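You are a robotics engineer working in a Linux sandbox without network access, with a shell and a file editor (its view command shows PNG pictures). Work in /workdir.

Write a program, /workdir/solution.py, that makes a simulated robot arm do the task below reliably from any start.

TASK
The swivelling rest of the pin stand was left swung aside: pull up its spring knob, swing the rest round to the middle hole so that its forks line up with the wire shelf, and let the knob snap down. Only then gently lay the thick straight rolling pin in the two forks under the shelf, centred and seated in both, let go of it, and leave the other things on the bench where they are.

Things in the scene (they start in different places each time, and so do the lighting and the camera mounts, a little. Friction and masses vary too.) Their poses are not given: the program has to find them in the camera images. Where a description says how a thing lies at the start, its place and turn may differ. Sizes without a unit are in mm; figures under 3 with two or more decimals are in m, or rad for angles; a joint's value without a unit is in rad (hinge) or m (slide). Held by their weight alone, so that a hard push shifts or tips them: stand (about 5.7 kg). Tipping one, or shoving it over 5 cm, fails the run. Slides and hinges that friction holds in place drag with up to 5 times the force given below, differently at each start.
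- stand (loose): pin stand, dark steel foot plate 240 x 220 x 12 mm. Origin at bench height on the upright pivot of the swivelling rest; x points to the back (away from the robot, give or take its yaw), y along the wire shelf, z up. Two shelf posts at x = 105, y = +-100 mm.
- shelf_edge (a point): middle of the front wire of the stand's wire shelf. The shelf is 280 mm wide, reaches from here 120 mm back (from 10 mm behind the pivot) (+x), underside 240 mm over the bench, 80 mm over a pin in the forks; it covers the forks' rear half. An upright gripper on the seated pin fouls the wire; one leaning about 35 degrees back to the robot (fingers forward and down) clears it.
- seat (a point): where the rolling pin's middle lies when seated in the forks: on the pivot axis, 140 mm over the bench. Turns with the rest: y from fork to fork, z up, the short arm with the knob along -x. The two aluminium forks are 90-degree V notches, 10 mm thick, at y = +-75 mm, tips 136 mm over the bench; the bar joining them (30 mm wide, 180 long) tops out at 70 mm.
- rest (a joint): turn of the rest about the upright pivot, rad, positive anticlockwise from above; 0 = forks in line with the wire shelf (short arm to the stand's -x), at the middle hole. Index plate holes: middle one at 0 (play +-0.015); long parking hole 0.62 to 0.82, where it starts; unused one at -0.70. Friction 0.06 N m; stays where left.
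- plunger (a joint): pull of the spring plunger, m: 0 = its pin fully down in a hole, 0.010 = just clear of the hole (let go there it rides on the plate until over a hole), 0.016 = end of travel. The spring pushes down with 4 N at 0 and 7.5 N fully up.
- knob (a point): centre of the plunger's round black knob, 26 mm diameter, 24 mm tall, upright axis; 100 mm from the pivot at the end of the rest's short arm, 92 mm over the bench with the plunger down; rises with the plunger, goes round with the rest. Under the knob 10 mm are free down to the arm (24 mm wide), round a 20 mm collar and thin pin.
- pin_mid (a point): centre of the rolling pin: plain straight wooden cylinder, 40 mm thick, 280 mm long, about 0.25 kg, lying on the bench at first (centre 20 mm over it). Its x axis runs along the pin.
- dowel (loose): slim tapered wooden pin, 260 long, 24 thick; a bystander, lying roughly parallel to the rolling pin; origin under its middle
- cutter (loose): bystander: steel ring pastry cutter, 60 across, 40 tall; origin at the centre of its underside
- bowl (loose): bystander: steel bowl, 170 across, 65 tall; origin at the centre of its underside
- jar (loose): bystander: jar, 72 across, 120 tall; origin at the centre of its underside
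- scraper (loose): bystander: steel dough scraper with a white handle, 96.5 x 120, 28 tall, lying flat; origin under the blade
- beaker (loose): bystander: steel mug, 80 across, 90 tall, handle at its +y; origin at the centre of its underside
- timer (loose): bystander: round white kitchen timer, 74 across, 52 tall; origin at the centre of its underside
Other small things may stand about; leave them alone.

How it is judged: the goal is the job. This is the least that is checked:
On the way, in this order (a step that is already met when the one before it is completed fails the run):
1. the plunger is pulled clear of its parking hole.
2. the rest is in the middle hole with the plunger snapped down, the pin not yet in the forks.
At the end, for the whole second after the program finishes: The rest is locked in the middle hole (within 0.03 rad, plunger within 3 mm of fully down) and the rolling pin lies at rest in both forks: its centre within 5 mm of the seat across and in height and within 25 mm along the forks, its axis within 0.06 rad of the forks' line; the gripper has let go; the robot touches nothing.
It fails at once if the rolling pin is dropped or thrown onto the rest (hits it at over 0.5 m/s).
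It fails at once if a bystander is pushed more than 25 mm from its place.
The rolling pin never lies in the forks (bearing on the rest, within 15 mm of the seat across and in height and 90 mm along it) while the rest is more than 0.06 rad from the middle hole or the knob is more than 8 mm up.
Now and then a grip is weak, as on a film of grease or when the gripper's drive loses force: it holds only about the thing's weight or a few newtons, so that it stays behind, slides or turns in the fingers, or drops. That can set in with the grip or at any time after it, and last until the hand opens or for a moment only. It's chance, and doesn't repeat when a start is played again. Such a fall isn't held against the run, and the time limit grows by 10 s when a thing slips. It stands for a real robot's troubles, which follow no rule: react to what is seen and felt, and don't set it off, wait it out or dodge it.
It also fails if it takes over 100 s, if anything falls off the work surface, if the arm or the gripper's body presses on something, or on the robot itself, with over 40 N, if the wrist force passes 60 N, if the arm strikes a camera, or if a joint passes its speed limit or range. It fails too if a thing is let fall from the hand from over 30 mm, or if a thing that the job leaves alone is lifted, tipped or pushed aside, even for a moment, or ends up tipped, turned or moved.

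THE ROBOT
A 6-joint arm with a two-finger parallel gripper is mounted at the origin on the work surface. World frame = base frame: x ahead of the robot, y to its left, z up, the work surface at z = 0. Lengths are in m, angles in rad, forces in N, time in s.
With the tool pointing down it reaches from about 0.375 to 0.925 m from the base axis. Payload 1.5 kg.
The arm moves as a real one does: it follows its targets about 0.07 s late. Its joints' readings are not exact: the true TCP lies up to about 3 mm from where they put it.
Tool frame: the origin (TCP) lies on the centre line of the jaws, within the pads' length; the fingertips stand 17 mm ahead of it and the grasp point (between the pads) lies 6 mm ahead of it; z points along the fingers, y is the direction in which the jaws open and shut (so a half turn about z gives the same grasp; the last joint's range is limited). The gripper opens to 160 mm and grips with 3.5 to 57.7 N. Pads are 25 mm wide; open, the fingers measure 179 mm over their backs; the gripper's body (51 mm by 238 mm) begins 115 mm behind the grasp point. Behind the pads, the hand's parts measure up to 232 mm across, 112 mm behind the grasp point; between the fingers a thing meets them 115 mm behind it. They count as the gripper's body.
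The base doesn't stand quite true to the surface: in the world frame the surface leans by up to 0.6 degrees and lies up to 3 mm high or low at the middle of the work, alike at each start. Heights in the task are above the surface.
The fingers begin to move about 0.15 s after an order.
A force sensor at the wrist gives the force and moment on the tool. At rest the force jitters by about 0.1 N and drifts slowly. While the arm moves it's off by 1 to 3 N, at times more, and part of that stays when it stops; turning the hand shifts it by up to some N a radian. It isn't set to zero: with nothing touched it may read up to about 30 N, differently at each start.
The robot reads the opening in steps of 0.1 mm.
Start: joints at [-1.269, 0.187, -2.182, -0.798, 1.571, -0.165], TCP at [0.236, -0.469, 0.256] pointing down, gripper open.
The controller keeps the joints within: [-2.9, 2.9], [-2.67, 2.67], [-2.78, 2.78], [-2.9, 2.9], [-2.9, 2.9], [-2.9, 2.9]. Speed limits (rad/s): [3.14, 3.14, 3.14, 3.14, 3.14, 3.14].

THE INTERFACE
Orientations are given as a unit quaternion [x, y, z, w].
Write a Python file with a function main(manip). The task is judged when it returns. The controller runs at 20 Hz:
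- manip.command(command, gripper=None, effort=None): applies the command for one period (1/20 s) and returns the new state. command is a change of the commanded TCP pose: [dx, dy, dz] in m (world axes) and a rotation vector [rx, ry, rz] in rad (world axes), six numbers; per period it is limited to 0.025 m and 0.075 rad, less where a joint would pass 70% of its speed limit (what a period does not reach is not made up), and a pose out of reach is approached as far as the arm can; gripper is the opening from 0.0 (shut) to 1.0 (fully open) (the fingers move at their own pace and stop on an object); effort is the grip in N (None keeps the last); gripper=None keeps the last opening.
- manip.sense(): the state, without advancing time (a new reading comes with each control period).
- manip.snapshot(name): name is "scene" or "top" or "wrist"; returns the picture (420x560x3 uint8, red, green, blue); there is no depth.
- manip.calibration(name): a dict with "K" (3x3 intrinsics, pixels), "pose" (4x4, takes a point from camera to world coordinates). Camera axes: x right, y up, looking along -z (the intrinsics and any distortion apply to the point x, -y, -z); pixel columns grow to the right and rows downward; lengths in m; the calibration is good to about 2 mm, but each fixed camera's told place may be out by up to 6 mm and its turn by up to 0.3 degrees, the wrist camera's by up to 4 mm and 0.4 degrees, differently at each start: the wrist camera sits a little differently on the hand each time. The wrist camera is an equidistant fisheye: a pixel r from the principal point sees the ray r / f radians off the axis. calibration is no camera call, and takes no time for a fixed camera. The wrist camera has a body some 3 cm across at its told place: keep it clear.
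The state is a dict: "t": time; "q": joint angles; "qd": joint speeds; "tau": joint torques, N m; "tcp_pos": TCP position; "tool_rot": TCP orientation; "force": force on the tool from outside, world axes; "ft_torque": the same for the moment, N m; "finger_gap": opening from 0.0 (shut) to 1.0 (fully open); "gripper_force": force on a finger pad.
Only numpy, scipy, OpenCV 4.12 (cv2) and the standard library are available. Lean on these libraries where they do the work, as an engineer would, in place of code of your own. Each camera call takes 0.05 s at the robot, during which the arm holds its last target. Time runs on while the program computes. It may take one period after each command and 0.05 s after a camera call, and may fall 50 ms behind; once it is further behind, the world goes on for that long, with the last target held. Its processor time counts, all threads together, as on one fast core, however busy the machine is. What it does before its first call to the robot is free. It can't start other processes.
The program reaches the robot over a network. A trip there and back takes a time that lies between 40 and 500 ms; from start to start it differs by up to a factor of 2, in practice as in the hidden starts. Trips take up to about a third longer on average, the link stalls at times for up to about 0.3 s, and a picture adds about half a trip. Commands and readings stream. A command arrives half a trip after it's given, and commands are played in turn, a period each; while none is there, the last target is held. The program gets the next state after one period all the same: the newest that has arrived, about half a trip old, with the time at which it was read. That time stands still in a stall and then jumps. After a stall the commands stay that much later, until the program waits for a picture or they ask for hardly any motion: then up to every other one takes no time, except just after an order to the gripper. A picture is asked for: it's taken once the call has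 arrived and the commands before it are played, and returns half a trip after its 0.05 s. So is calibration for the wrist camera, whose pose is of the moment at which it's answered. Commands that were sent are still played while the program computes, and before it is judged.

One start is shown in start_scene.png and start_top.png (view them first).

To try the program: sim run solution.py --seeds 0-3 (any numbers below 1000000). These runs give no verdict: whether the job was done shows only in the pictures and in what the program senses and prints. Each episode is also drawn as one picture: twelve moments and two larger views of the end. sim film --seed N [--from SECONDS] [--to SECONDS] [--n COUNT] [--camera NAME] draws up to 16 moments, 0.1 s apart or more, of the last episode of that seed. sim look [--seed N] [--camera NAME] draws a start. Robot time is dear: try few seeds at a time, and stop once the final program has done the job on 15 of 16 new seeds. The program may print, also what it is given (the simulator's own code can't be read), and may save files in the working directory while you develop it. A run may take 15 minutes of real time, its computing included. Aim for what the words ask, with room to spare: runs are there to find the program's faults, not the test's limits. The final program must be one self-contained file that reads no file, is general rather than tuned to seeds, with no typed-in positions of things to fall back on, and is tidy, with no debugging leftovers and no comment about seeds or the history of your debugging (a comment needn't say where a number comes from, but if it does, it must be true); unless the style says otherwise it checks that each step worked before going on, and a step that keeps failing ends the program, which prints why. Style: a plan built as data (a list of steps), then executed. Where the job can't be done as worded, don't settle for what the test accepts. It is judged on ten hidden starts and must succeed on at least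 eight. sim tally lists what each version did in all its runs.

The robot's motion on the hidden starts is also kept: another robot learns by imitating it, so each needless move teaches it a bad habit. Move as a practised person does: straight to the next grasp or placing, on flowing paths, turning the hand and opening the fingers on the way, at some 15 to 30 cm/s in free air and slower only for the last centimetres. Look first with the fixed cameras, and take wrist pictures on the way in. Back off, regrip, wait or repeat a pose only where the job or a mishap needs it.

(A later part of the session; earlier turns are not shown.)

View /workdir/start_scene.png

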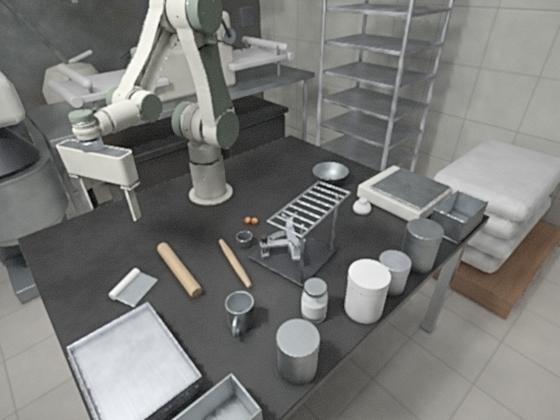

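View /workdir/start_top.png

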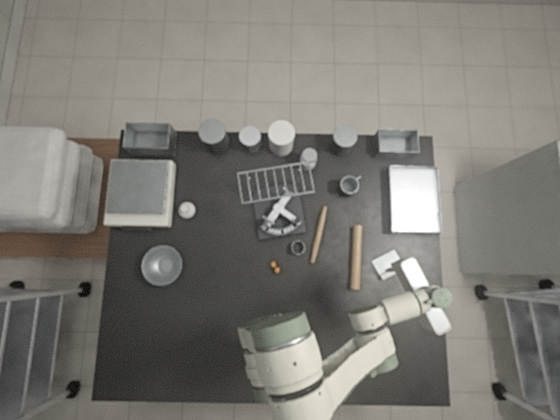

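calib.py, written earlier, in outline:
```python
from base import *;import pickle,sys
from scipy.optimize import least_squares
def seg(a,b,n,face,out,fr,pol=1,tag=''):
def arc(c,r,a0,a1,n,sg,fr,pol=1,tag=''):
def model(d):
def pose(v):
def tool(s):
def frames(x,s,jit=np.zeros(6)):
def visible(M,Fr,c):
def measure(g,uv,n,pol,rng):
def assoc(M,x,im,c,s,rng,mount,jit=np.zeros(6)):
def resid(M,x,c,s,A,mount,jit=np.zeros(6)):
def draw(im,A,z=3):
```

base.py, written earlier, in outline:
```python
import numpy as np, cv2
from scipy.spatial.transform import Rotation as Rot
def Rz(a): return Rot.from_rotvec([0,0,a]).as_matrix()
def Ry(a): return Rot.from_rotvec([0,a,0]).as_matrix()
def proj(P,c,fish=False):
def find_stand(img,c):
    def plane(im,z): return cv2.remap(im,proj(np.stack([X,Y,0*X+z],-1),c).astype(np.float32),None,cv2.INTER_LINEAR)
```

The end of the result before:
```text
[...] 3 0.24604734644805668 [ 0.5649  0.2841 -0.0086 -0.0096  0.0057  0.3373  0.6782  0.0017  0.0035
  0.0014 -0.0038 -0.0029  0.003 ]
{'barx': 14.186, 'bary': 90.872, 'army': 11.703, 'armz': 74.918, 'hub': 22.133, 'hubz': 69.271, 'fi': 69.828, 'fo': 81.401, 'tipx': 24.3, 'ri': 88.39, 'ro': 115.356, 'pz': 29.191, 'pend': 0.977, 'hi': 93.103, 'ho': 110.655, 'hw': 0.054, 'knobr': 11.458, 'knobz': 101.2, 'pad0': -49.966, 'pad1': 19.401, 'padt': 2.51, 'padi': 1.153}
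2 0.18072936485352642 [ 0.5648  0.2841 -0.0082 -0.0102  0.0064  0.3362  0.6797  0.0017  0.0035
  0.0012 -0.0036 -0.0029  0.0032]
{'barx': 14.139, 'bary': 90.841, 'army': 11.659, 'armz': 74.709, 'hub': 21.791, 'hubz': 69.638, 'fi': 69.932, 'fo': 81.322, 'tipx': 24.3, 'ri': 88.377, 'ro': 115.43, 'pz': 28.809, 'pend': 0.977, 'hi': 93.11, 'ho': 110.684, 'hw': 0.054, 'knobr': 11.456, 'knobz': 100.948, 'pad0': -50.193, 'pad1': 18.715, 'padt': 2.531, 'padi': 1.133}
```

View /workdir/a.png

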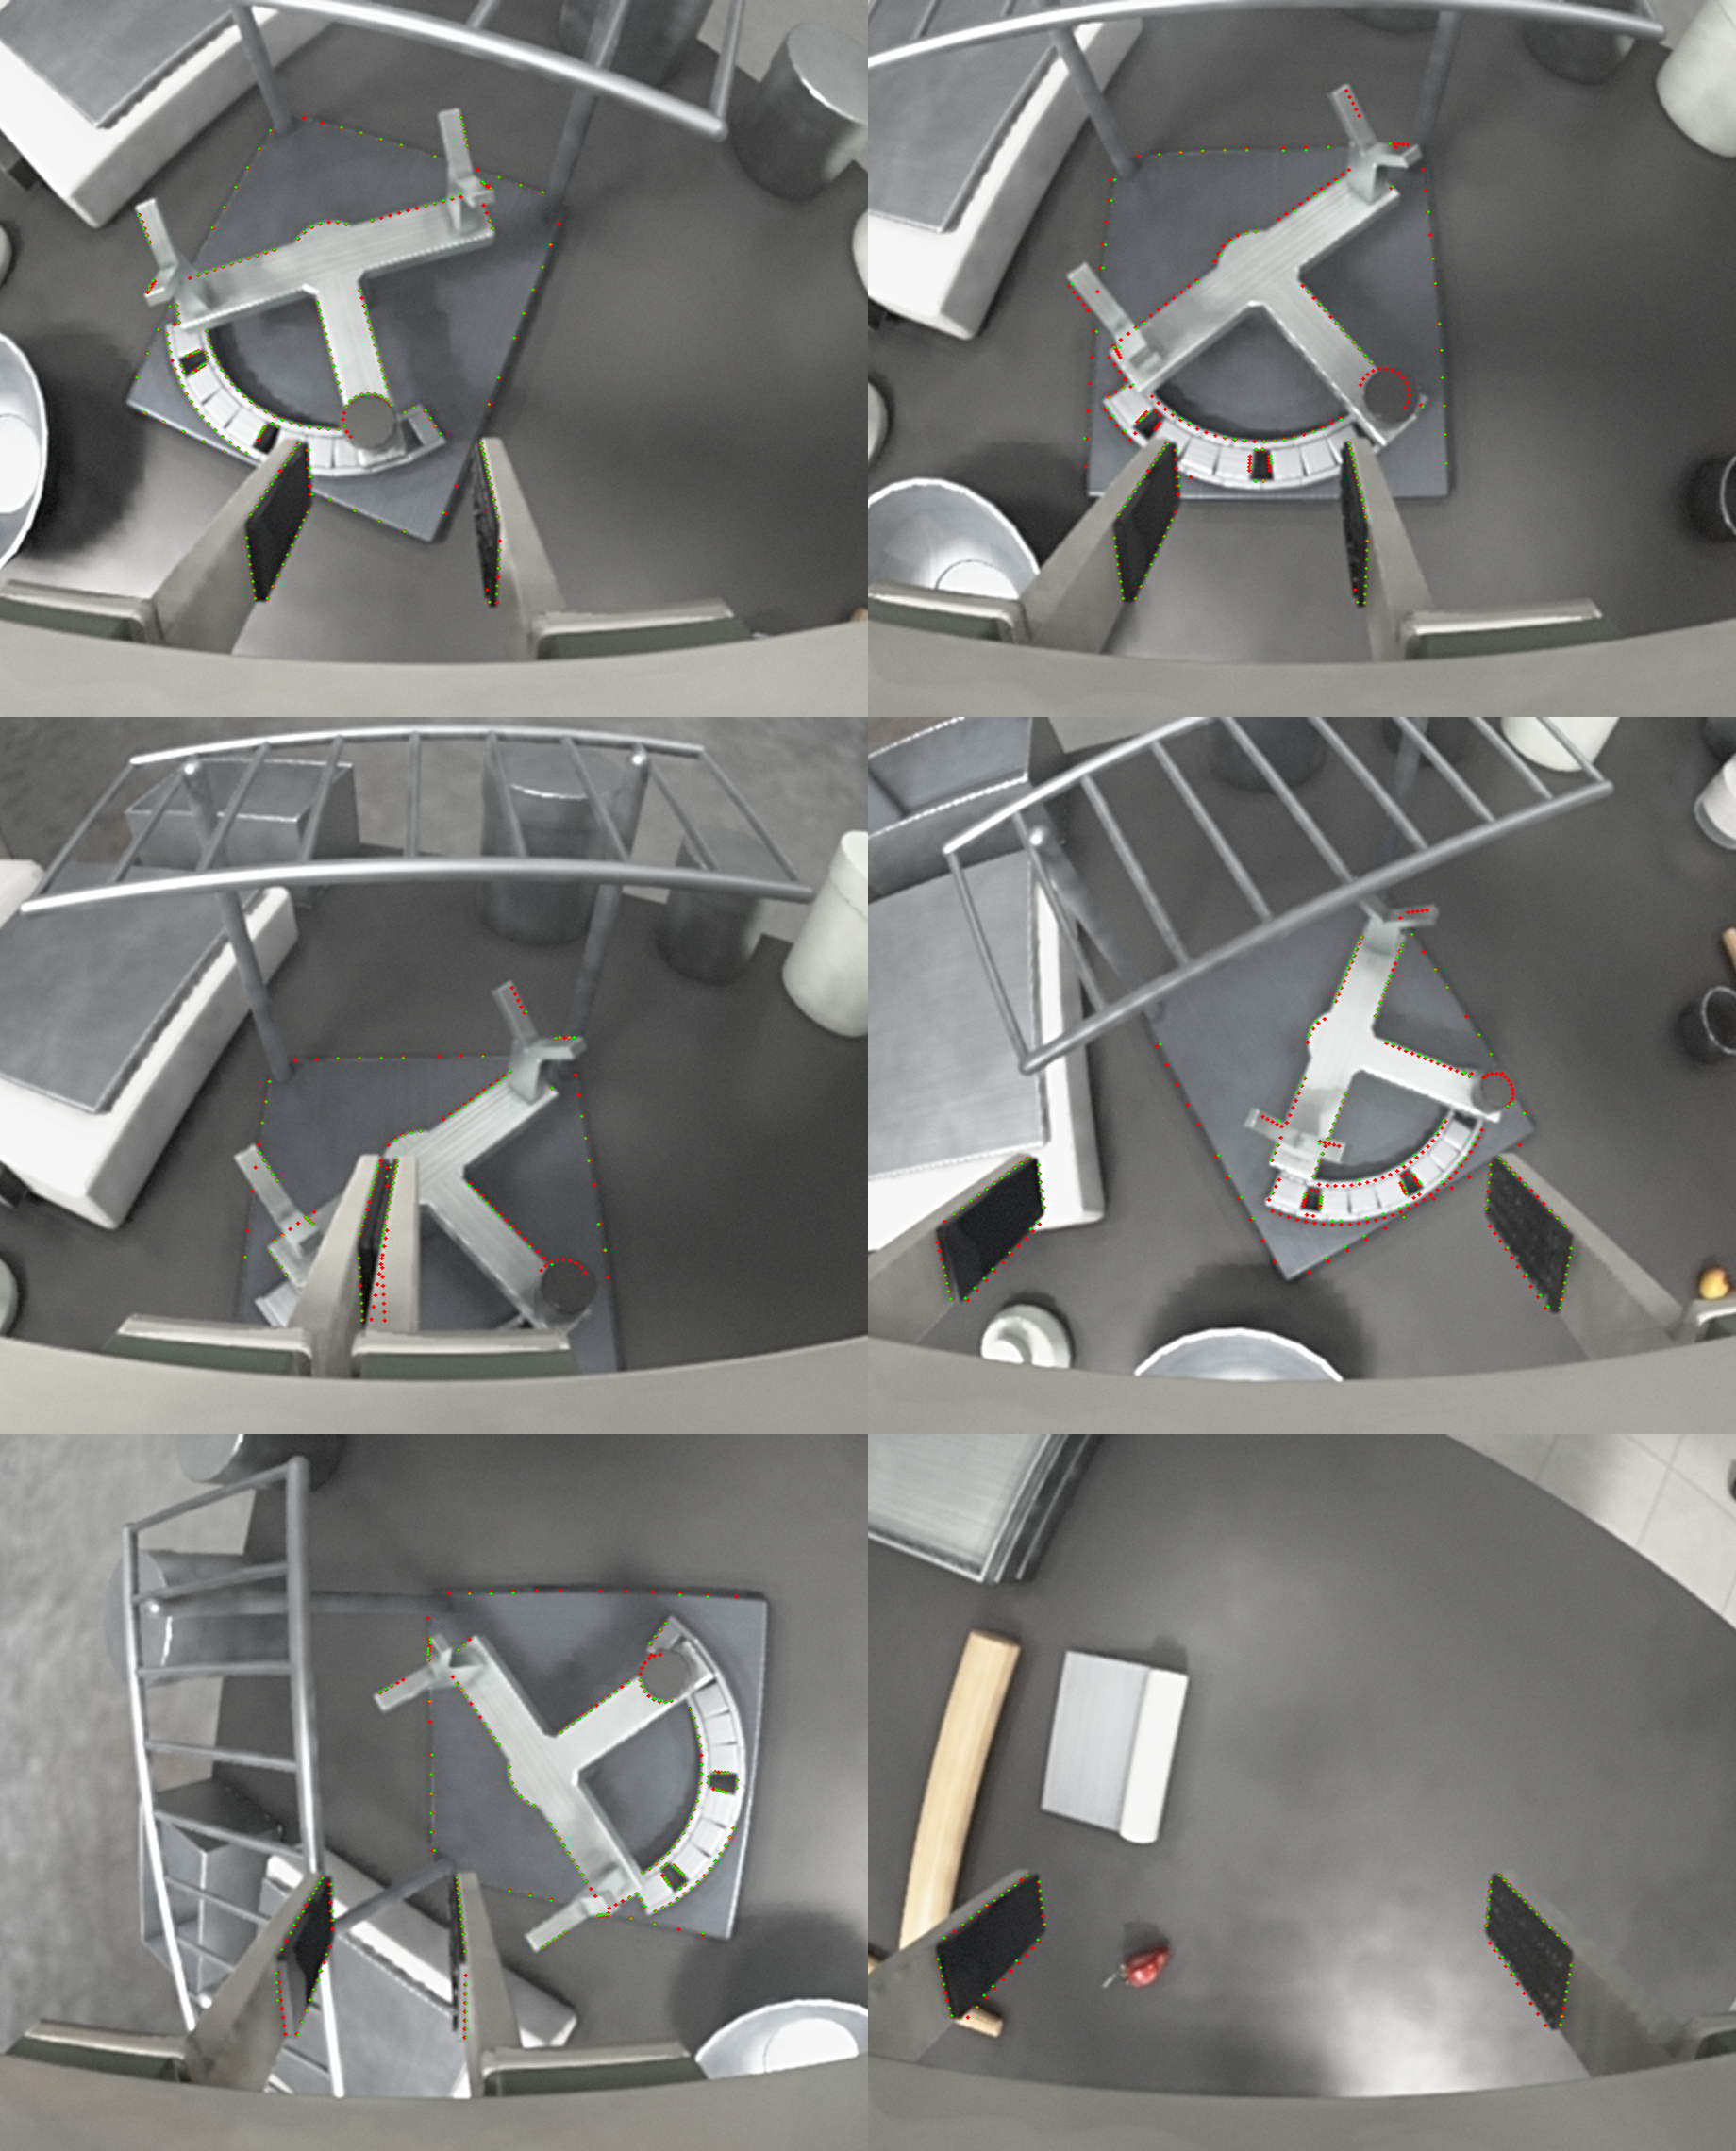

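```bash
cd /workdir; cat > calib2.py <<'E'
from calib import *
np.set_printoptions(suppress=True,linewidth=200)
e=pickle.load(open('d/e0.pkl','rb'));S=e['shots'][:6]+[(e['wrist'],e['wrist_c'],e['s'])];mount=np.linalg.inv(tool(S[0][2]))@S[0][1]['pose']
x=np.array([0.5648,0.2841,-0.0082,-0.005,0.003,0.3362,0.69,0.0017,0.0035,0.0012,-0.0036,-0.0029,0.0032])
D0.update(pad0=-50,pad1=17,pz=30,ri=88.4,ro=115,hi=93,ho=110,hw=.054,hub=22,pend=.975)
keys=[k for k in D0 if k not in('barz','footx','footy','footz','tipz','barx')];d=np.array([D0[k] for k in keys],float);d0=d.copy()
J=np.zeros((len(S),6));kk=np.zeros(3);nd=len(d)
FREE=float(sys.argv[1])
def C(c,k):
    K=c['K'].copy();K[0,0]+=k[0];K[:2,2]+=k[1:];return dict(K=K)
for rng in(6,5,4,3,3,2):
    M=model({**D0,**dict(zip(keys,d))});AA=[assoc(M,x,s[0],C(s[1],kk),s[2],rng,mount,j) for s,j in zip(S,J)]
    cache={}
    def f(v):
        key=v[13:13+nd].tobytes()
        if key not in cache: cache[key]=model({**D0,**dict(zip(keys,v[13:13+nd]))})
        M=cache[key];J=v[13+nd:-3].reshape(-1,6)
        return np.concatenate([resid(M,v[:13],C(s[1],v[-3:]),s[2],A,mount,j) for s,A,j in zip(S,AA,J)]+[(v[13:13+nd]-d0)/5,v[7:10]/.004,v[10:13]/.005,(J/np.repeat([.004,.008],3)).ravel(),v[-3:]*FREE])
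    r=least_squares(f,np.r_[x,d,J.ravel(),kk],loss='soft_l1',f_scale=rng/8,x_scale='jac',max_nfev=12);x,d,J,kk=r.x[:13],r.x[13:13+nd],r.x[13+nd:-3].reshape(-1,6),r.x[-3:]
print(rng,np.median(abs(r.fun)),x.round(4),kk);print(dict(zip(keys,d.round(3).tolist())));print((J*1e3).round(1))
M=model({**D0,**dict(zip(keys,d))});AA=[assoc(M,x,s[0],C(s[1],kk),s[2],2,mount,j) for s,j in zip(S,J)]
ims=[draw(S[k][0],AA[k],2)[:760,100:1020] for k in(1,2,3,4,5,6)]
cv2.imwrite('a.png',np.vstack([np.hstack(ims[i*2:i*2+2]) for i in range(3)])[...,::-1])
E
python3 calib2.py .1;python3 calib2.py 1000
```

View /workdir/a.png

```text
2 0.11915976611596135 [ 0.5631  0.2838 -0.007   0.0043  0.0032  0.3351  0.6825  0.0005  0.0032  0.0042 -0.0002  0.0001  0.0036] [-5.33916769 -0.3941592  -1.20691039]
{'bary': 91.25, 'army': 11.929, 'armz': 69.881, 'hub': 22.253, 'hubz': 70.426, 'fi': 70.958, 'fo': 81.524, 'tipx': 24.3, 'ri': 88.32, 'ro': 115.569, 'pz': 29.108, 'pend': 0.982, 'hi': 93.093, 'ho': 110.672, 'hw': 0.054, 'knobr': 12.27, 'knobz': 102.939, 'padx': 11.264, 'pad0': -50.243, 'pad1': 14.752, 'padt': 2.495, 'padi': -0.097}
[[-0.1  1.4  1.2  4.1  0.8  0.7]
 [ 0.1  0.4  1.   1.2 -2.1  0.9]
 [ 0.7 -1.6 -0.8 -2.7 -3.2 -4.1]
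 [ 1.  -1.  -0.  -4.8  2.  -0.3]
 [-3.   2.7 -1.2  6.4  2.1  0.8]
 [ 0.5  0.5  0.1 -0.5  1.6  0.1]
 [-0.  -0.   0.  -0.   0.   0. ]]
2 0.10839594804386114 [ 0.5648  0.2846 -0.0098  0.0017  0.0018  0.3349  0.6817  0.0007  0.0034  0.0008 -0.0009  0.0002  0.0033] [-0.00000026 -0.00000008 -0.00000006]
{'bary': 91.433, 'army': 11.97, 'armz': 69.718, 'hub': 22.214, 'hubz': 70.49, 'fi': 71.211, 'fo': 81.922, 'tipx': 24.3, 'ri': 88.449, 'ro': 115.672, 'pz': 28.908, 'pend': 0.983, 'hi': 93.182, 'ho': 110.816, 'hw': 0.054, 'knobr': 12.131, 'knobz': 101.059, 'padx': 11.308, 'pad0': -50.517, 'pad1': 15.477, 'padt': 2.535, 'padi': -0.011}
[[-0.2  1.7 -0.3  2.4  2.3  0.7]
 [-0.   1.2  1.3  2.3  0.   0.4]
 [ 0.8 -1.7 -0.5 -2.4 -1.9 -3.9]
 [ 0.2 -1.2  1.1 -2.9  0.9 -0.4]
 [-2.7  0.2 -1.6 -0.   0.8  0.6]
 [ 0.7  0.6 -0.2 -0.7  0.6  0.3]
 [ 0.  -0.  -0.   0.   0.  -0. ]]
```

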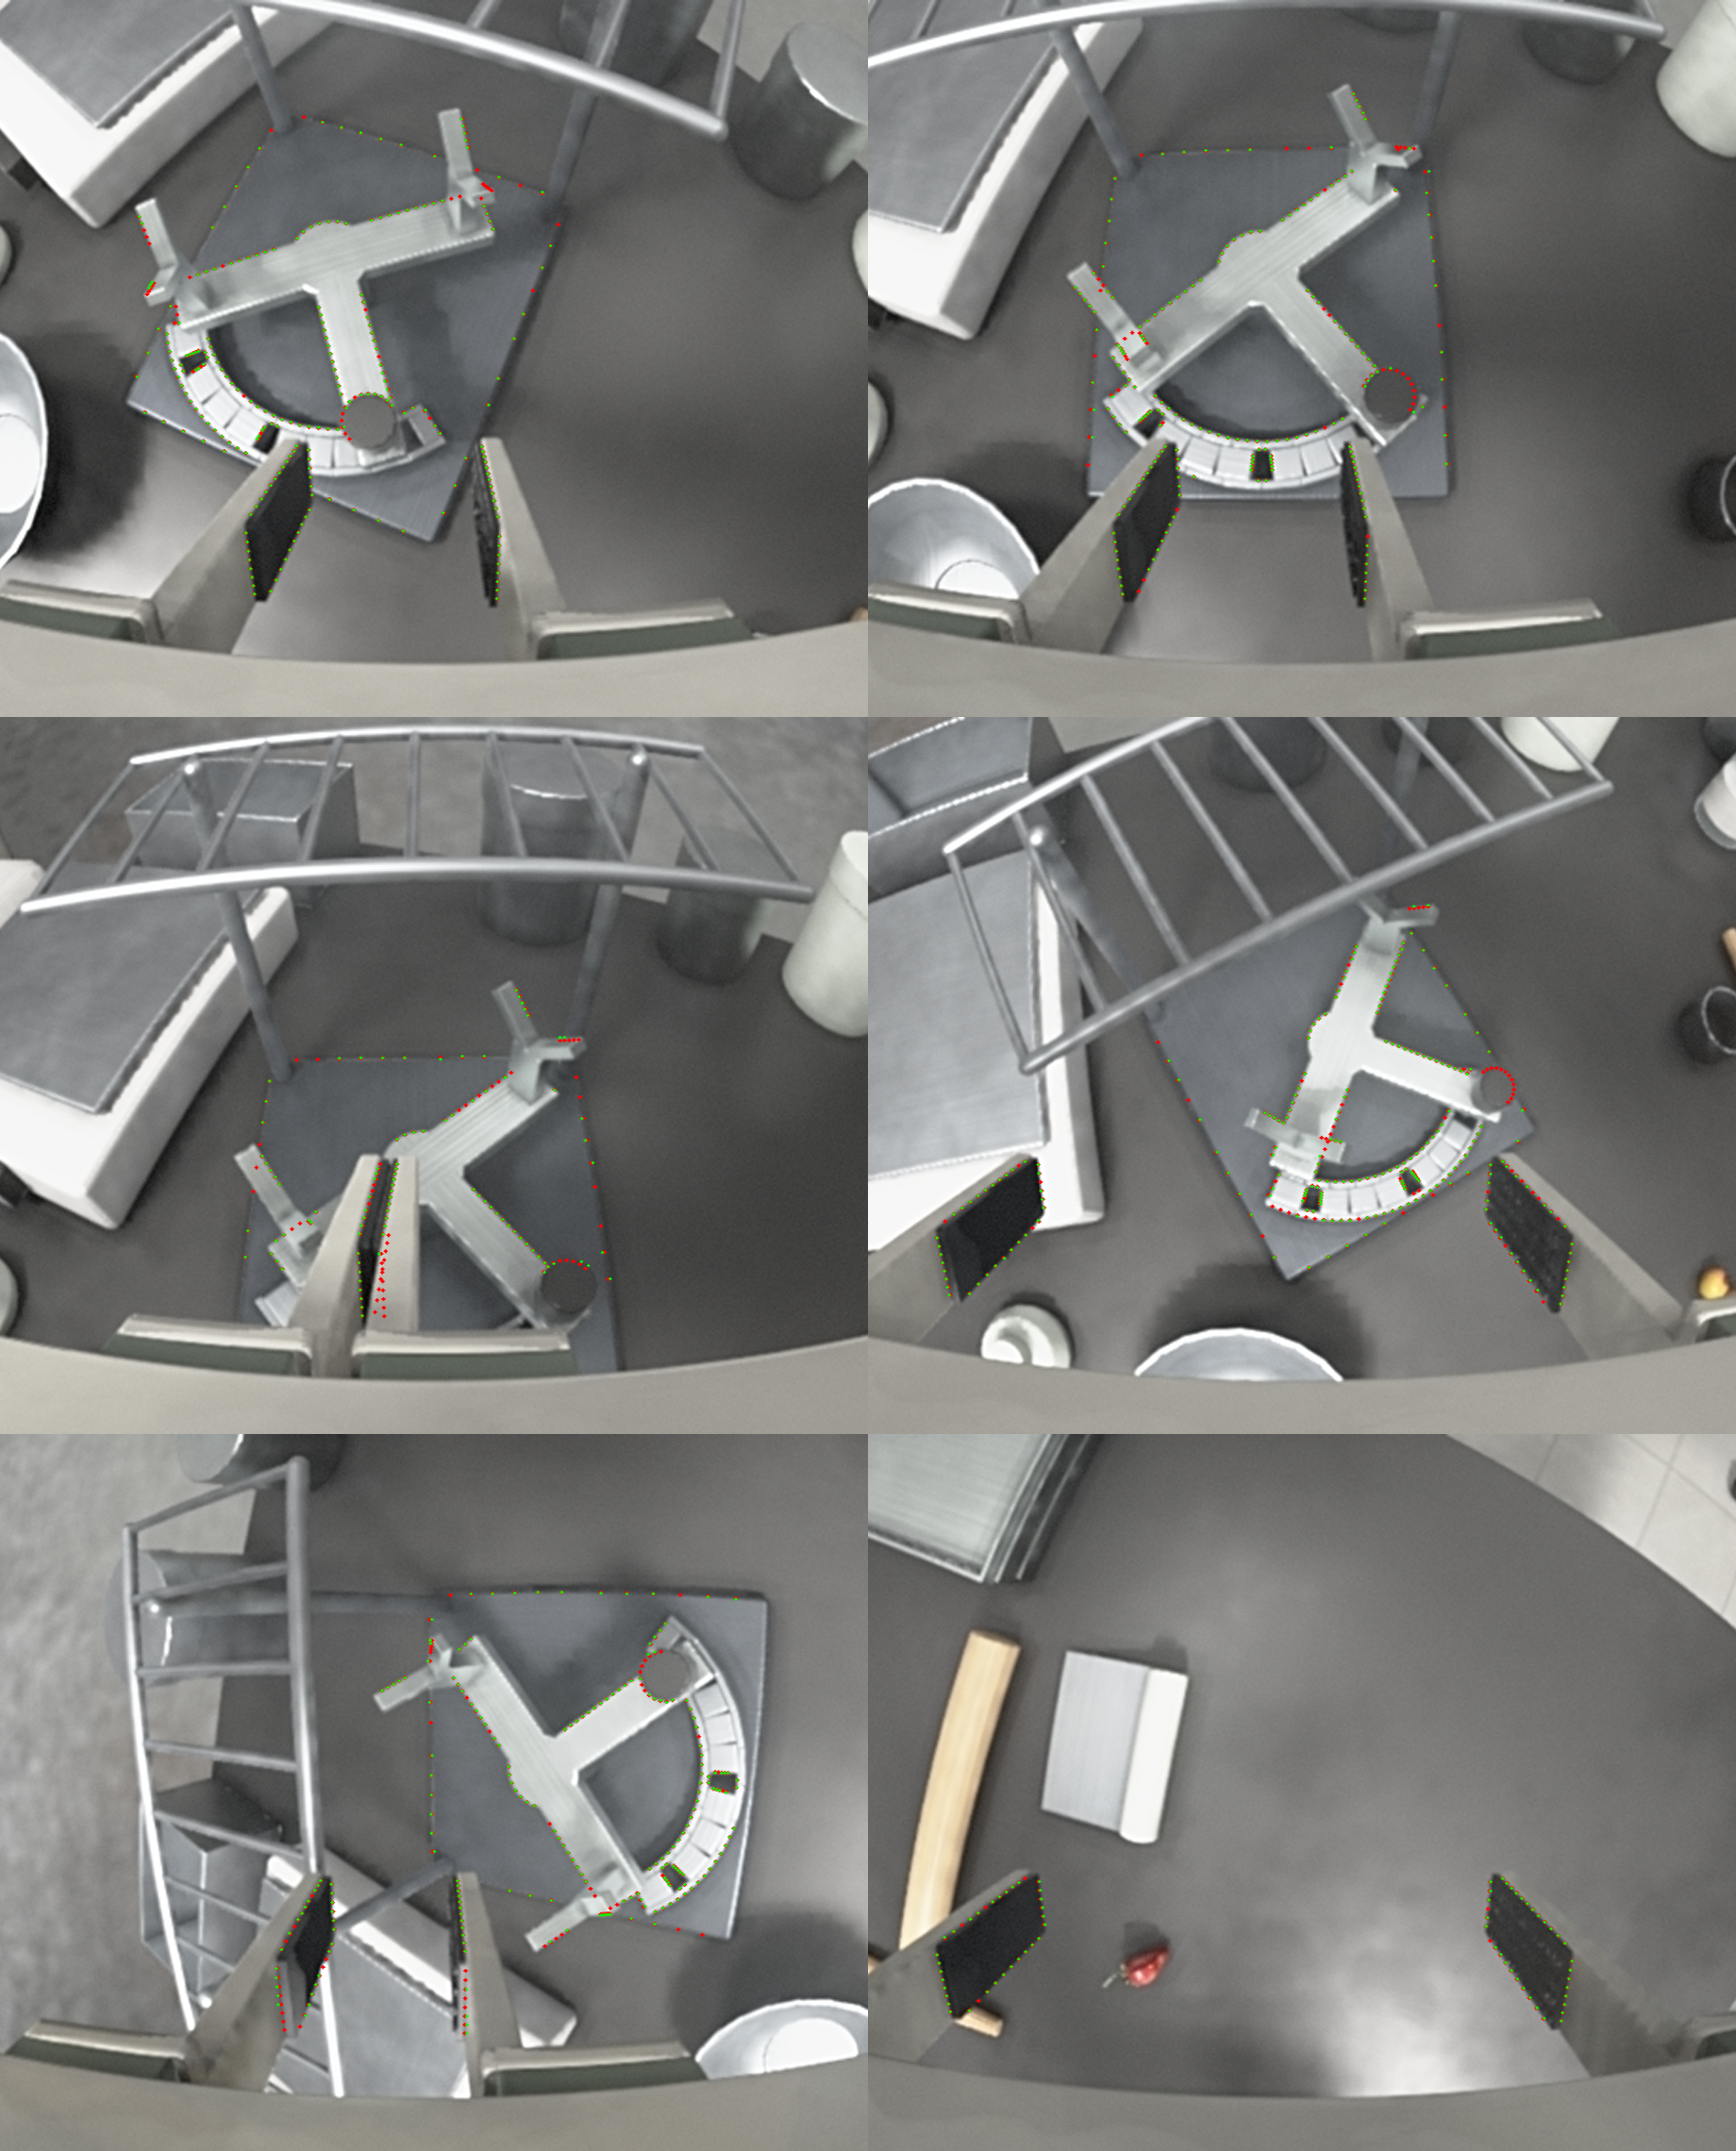

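```bash
cd /workdir; sed -i "s/if k not in('barz','footx','footy','footz','tipz','barx')\]/if k not in('barz','footz','tipz','barx','bary','fi','fo','army','armz','hubz','knobz','tipx')]/; s/(v\[13:13+nd\]-d0)\/5/(v[13:13+nd]-d0)\/20/" calib2.py; python3 calib2.py 1000;  python3 calib2.py .1
cat > kin.py <<'E'
from base import *
def ik(p,R):
    w=p-.2582*R[:,2]
    q1=np.arctan2(w[1],w[0])-np.arcsin(.0863/np.hypot(*w[:2]))
    M=Rz(-q1)@R@np.array([[0,-1,0],[0,0,-1],[1,0,0]]).T
    s,q5,q6=Rot.from_matrix(M).as_euler('YZY')
    v=Rz(-q1)@w-[.2065*np.sin(s),0,.3396+.2065*np.cos(s)]
    d2=v[0]**2+v[2]**2;q3=-np.arccos((d2-.4205**2-.3339**2)/(2*.4205*.3339))
    q2=np.arctan2(v[0],v[2])+np.arctan2(.3339*np.sin(q3),.4205+.3339*np.cos(q3))
    return np.array([q1,q2,q3,s-q2+q3,q5,-q6])
if __name__=='__main__':
  import pickle
  s=pickle.load(open('d/e0.pkl','rb'))['shots'][5][2];print(s['q'],ik(s['tcp_pos'],Rot.from_quat(s['tool_rot']).as_matrix()))
  for x,y,yaw in((.54,.1,.3),(.54,.1,-.2),(.55,.28,.3),(.55,.28,-.2),(.7,.28,-.2),(.6,.15,0)):
    S=lambda *p:np.array([x,y,0])+Rz(yaw)@np.array(p);print(x,y,yaw)
    for l in(.15,.3):
      print('  knob',l,ik(S(-.075,-.066,.1),Rz(yaw+.32)@Ry(-l)@DOWN).round(2),ik(S(-.1,0,.1),Rz(yaw-.4)@Ry(-l)@DOWN).round(2),ik(S(-.12,0,.16),Rz(yaw-.4)@Ry(-l)@DOWN).round(2))
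    for l in(.5,.61):
      R=Rz(yaw)@Ry(-l)@Rz(np.pi/2)@DOWN;print('  seat',l,ik(S(0,0,.14),R).round(2),ik(S(-.03,0,.18),R).round(2),ik(S(-.06,0,.18),R).round(2))
E
python3 kin.py
```

```text
2 0.11865977405752409 [ 0.5629  0.2827 -0.0042  0.0017  0.0007  0.3345  0.6809  0.0006  0.0034  0.0005 -0.001  -0.0001  0.0035] [-0.00000005 -0.00000004 -0.00000003]
{'hub': 22.076, 'ri': 86.947, 'ro': 113.713, 'pz': 29.792, 'pend': 0.981, 'hi': 91.658, 'ho': 108.942, 'hw': 0.056, 'knobr': 12.582, 'footx': 118.332, 'footy': 108.098, 'padx': 11.28, 'pad0': -50.804, 'pad1': 15.056, 'padt': 2.543, 'padi': -0.042}
[[-0.2  0.6  1.1  2.   2.3  1.5]
 [ 0.  -0.2  0.8  0.  -1.2  1.8]
 [ 0.9 -0.7 -1.  -1.4 -1.6 -3.3]
 [ 1.2 -0.3  0.1 -6.   0.8 -2.6]
 [-2.9  3.9 -1.4  5.1  2.7  0.6]
 [ 0.7  0.2  0.5 -2.8  0.   0.1]
 [ 0.   0.  -0.   0.  -0.   0. ]]
2 0.11857636236799537 [ 0.5626  0.2826 -0.0037  0.0019  0.0006  0.3351  0.6812  0.0006  0.0034  0.0006 -0.0006 -0.0002  0.0035] [-0.63463811 -0.10520834 -0.06901956]
{'hub': 22.025, 'ri': 86.978, 'ro': 113.759, 'pz': 29.615, 'pend': 0.981, 'hi': 91.685, 'ho': 108.969, 'hw': 0.055, 'knobr': 12.563, 'footx': 118.371, 'footy': 108.159, 'padx': 11.291, 'pad0': -51.079, 'pad1': 14.714, 'padt': 2.538, 'padi': -0.036}
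[[-0.   0.4  1.1  1.3  1.5  1.4]
 [-0.  -0.2  0.9  0.1 -0.9  1.2]
 [ 0.9 -0.6 -1.  -1.  -1.8 -4.4]
 [ 1.3 -0.2  0.2 -6.   0.3 -3.2]
 [-3.1  4.8 -1.4  8.   4.   1.3]
 [ 0.7  0.3  0.4 -2.2 -0.1  0.2]
 [-0.  -0.   0.   0.  -0.   0. ]]
[ 0.29759518  0.61161032 -2.43047667 -2.06080166  1.67779701  1.54706046] [ 0.29765523  0.61194497 -2.43063612 -2.06130113  1.67776362  1.54711067]
0.54 0.1 0.3
  knob 0.15 [-0.21  0.68 -2.53 -1.73  1.68 -0.82] [-0.03  0.75 -2.66 -1.99  1.56  0.07] [-0.05  0.45 -2.7  -1.73  1.56  0.05]
  knob 0.3 [-0.27  0.81 -2.6  -2.04  1.8  -0.87] [-0.02  1.01 -2.72 -2.47  1.55  0.07] [-0.04  0.73 -2.82 -2.28  1.55  0.06]
  seat 0.5 [-0.05  0.93 -2.53 -2.36  1.74 -1.88] [-0.08  0.8  -2.64 -2.34  1.75 -1.91] [-0.11  0.86 -2.74 -2.49  1.76 -1.94]
  seat 0.61 [-0.08  1.08 -2.53 -2.62  1.78 -1.88] [-0.11  0.98 -2.66 -2.64  1.8  -1.91] [-0.14  1.08 -2.75 -2.82  1.82 -1.94]
0.54 0.1 -0.2
  knob 0.15 [-0.1   0.74 -2.64 -1.96  1.6  -0.22] [ 0.13  0.7  -2.59 -1.83  1.47  0.73] [ 0.15  0.41 -2.63 -1.58  1.47  0.74]
  knob 0.3 [-0.12  1.   -2.72 -2.44  1.64 -0.23] [ 0.2   0.85 -2.64 -2.14  1.36  0.77] [ 0.22  0.56 -2.7  -1.9   1.35  0.79]
  seat 0.5 [ 0.09  0.93 -2.49 -2.33  1.43 -1.31] [ 0.11  0.79 -2.6  -2.29  1.42 -1.3 ] [ 0.14  0.83 -2.68 -2.41  1.41 -1.27]
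  seat 0.61 [ 0.11  1.06 -2.49 -2.57  1.4  -1.32] [ 0.13  0.95 -2.6  -2.57  1.38 -1.3 ] [ 0.16  1.01 -2.68 -2.7   1.37 -1.27]
0.55 0.28 0.3
  knob 0.15 [ 0.18  0.7  -2.4  -1.66  1.63 -0.44] [ 0.37  0.7  -2.43 -1.69  1.5   0.47] [ 0.37  0.47 -2.47 -1.5   1.5   0.47]
  knob 0.3 [ 0.14  0.84 -2.48 -2.02  1.71 -0.46] [ 0.41  0.84 -2.49 -2.02  1.43  0.49] [ 0.41  0.6  -2.56 -1.85  1.43  0.49]
  seat 0.5 [ 0.34  0.9  -2.31 -2.14  1.55 -1.54] [ 0.34  0.77 -2.42 -2.12  1.55 -1.53] [ 0.34  0.78 -2.51 -2.22  1.55 -1.53]
  seat 0.61 [ 0.34  1.02 -2.31 -2.37  1.55 -1.54] [ 0.34  0.9  -2.44 -2.37  1.55 -1.54] [ 0.35  0.93 -2.52 -2.49  1.54 -1.53]
0.55 0.28 -0.2
  knob 0.15 [ 0.31  0.71 -2.45 -1.73  1.54  0.19] [ 0.49  0.67 -2.31 -1.47  1.44  1.08] [ 0.51  0.47 -2.33 -1.29  1.44  1.11]
  knob 0.3 [ 0.32  0.87 -2.52 -2.11  1.51  0.19] [ 0.56  0.73 -2.33 -1.61  1.3   1.14] [ 0.58  0.52 -2.36 -1.43  1.29  1.17]
  seat 0.5 [ 0.45  0.85 -2.25 -1.94  1.28 -0.98] [ 0.49  0.71 -2.33 -1.87  1.26 -0.94] [ 0.53  0.7  -2.39 -1.9   1.25 -0.91]
  seat 0.61 [ 0.48  0.94 -2.26 -2.13  1.2  -0.98] [ 0.52  0.81 -2.35 -2.07  1.18 -0.95] [ 0.56  0.8  -2.41 -2.11  1.16 -0.9 ]
0.7 0.28 -0.2
  knob 0.15 [ 0.23  0.78 -2.02 -1.38  1.55  0.11] [ 0.38  0.78 -1.9  -1.2   1.45  0.98] [ 0.4   0.63 -1.94 -1.08  1.44  0.99]
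  knob 0.3 [ 0.24  0.86 -2.1  -1.69  1.54  0.12] [ 0.43  0.82 -1.95 -1.36  1.31  1.01] [ 0.45  0.66 -1.99 -1.24  1.31  1.03]
  seat 0.5 [ 0.35  0.93 -1.83 -1.63  1.32 -1.08] [ 0.38  0.82 -1.92 -1.6   1.31 -1.05] [ 0.4   0.79 -2.   -1.64  1.29 -1.03]
  seat 0.61 [ 0.37  1.   -1.84 -1.81  1.26 -1.08] [ 0.4   0.88 -1.94 -1.78  1.24 -1.06] [ 0.43  0.86 -2.02 -1.83  1.23 -1.03]
0.6 0.15 0
  knob 0.15 [-0.03  0.7  -2.41 -1.68  1.62 -0.35] [ 0.17  0.69 -2.41 -1.66  1.49  0.56] [ 0.17  0.47 -2.46 -1.48  1.49  0.57]
  knob 0.3 [-0.06  0.85 -2.49 -2.05  1.68 -0.36] [ 0.21  0.82 -2.47 -1.97  1.4   0.59] [ 0.22  0.59 -2.54 -1.8   1.4   0.6 ]
  seat 0.5 [ 0.13  0.9  -2.3  -2.12  1.51 -1.46] [ 0.14  0.77 -2.41 -2.1   1.5  -1.45] [ 0.15  0.78 -2.49 -2.19  1.5  -1.44]
  seat 0.61 [ 0.14  1.01 -2.3  -2.35  1.49 -1.46] [ 0.15  0.89 -2.42 -2.35  1.49 -1.45] [ 0.16  0.92 -2.51 -2.46  1.48 -1.44]
```

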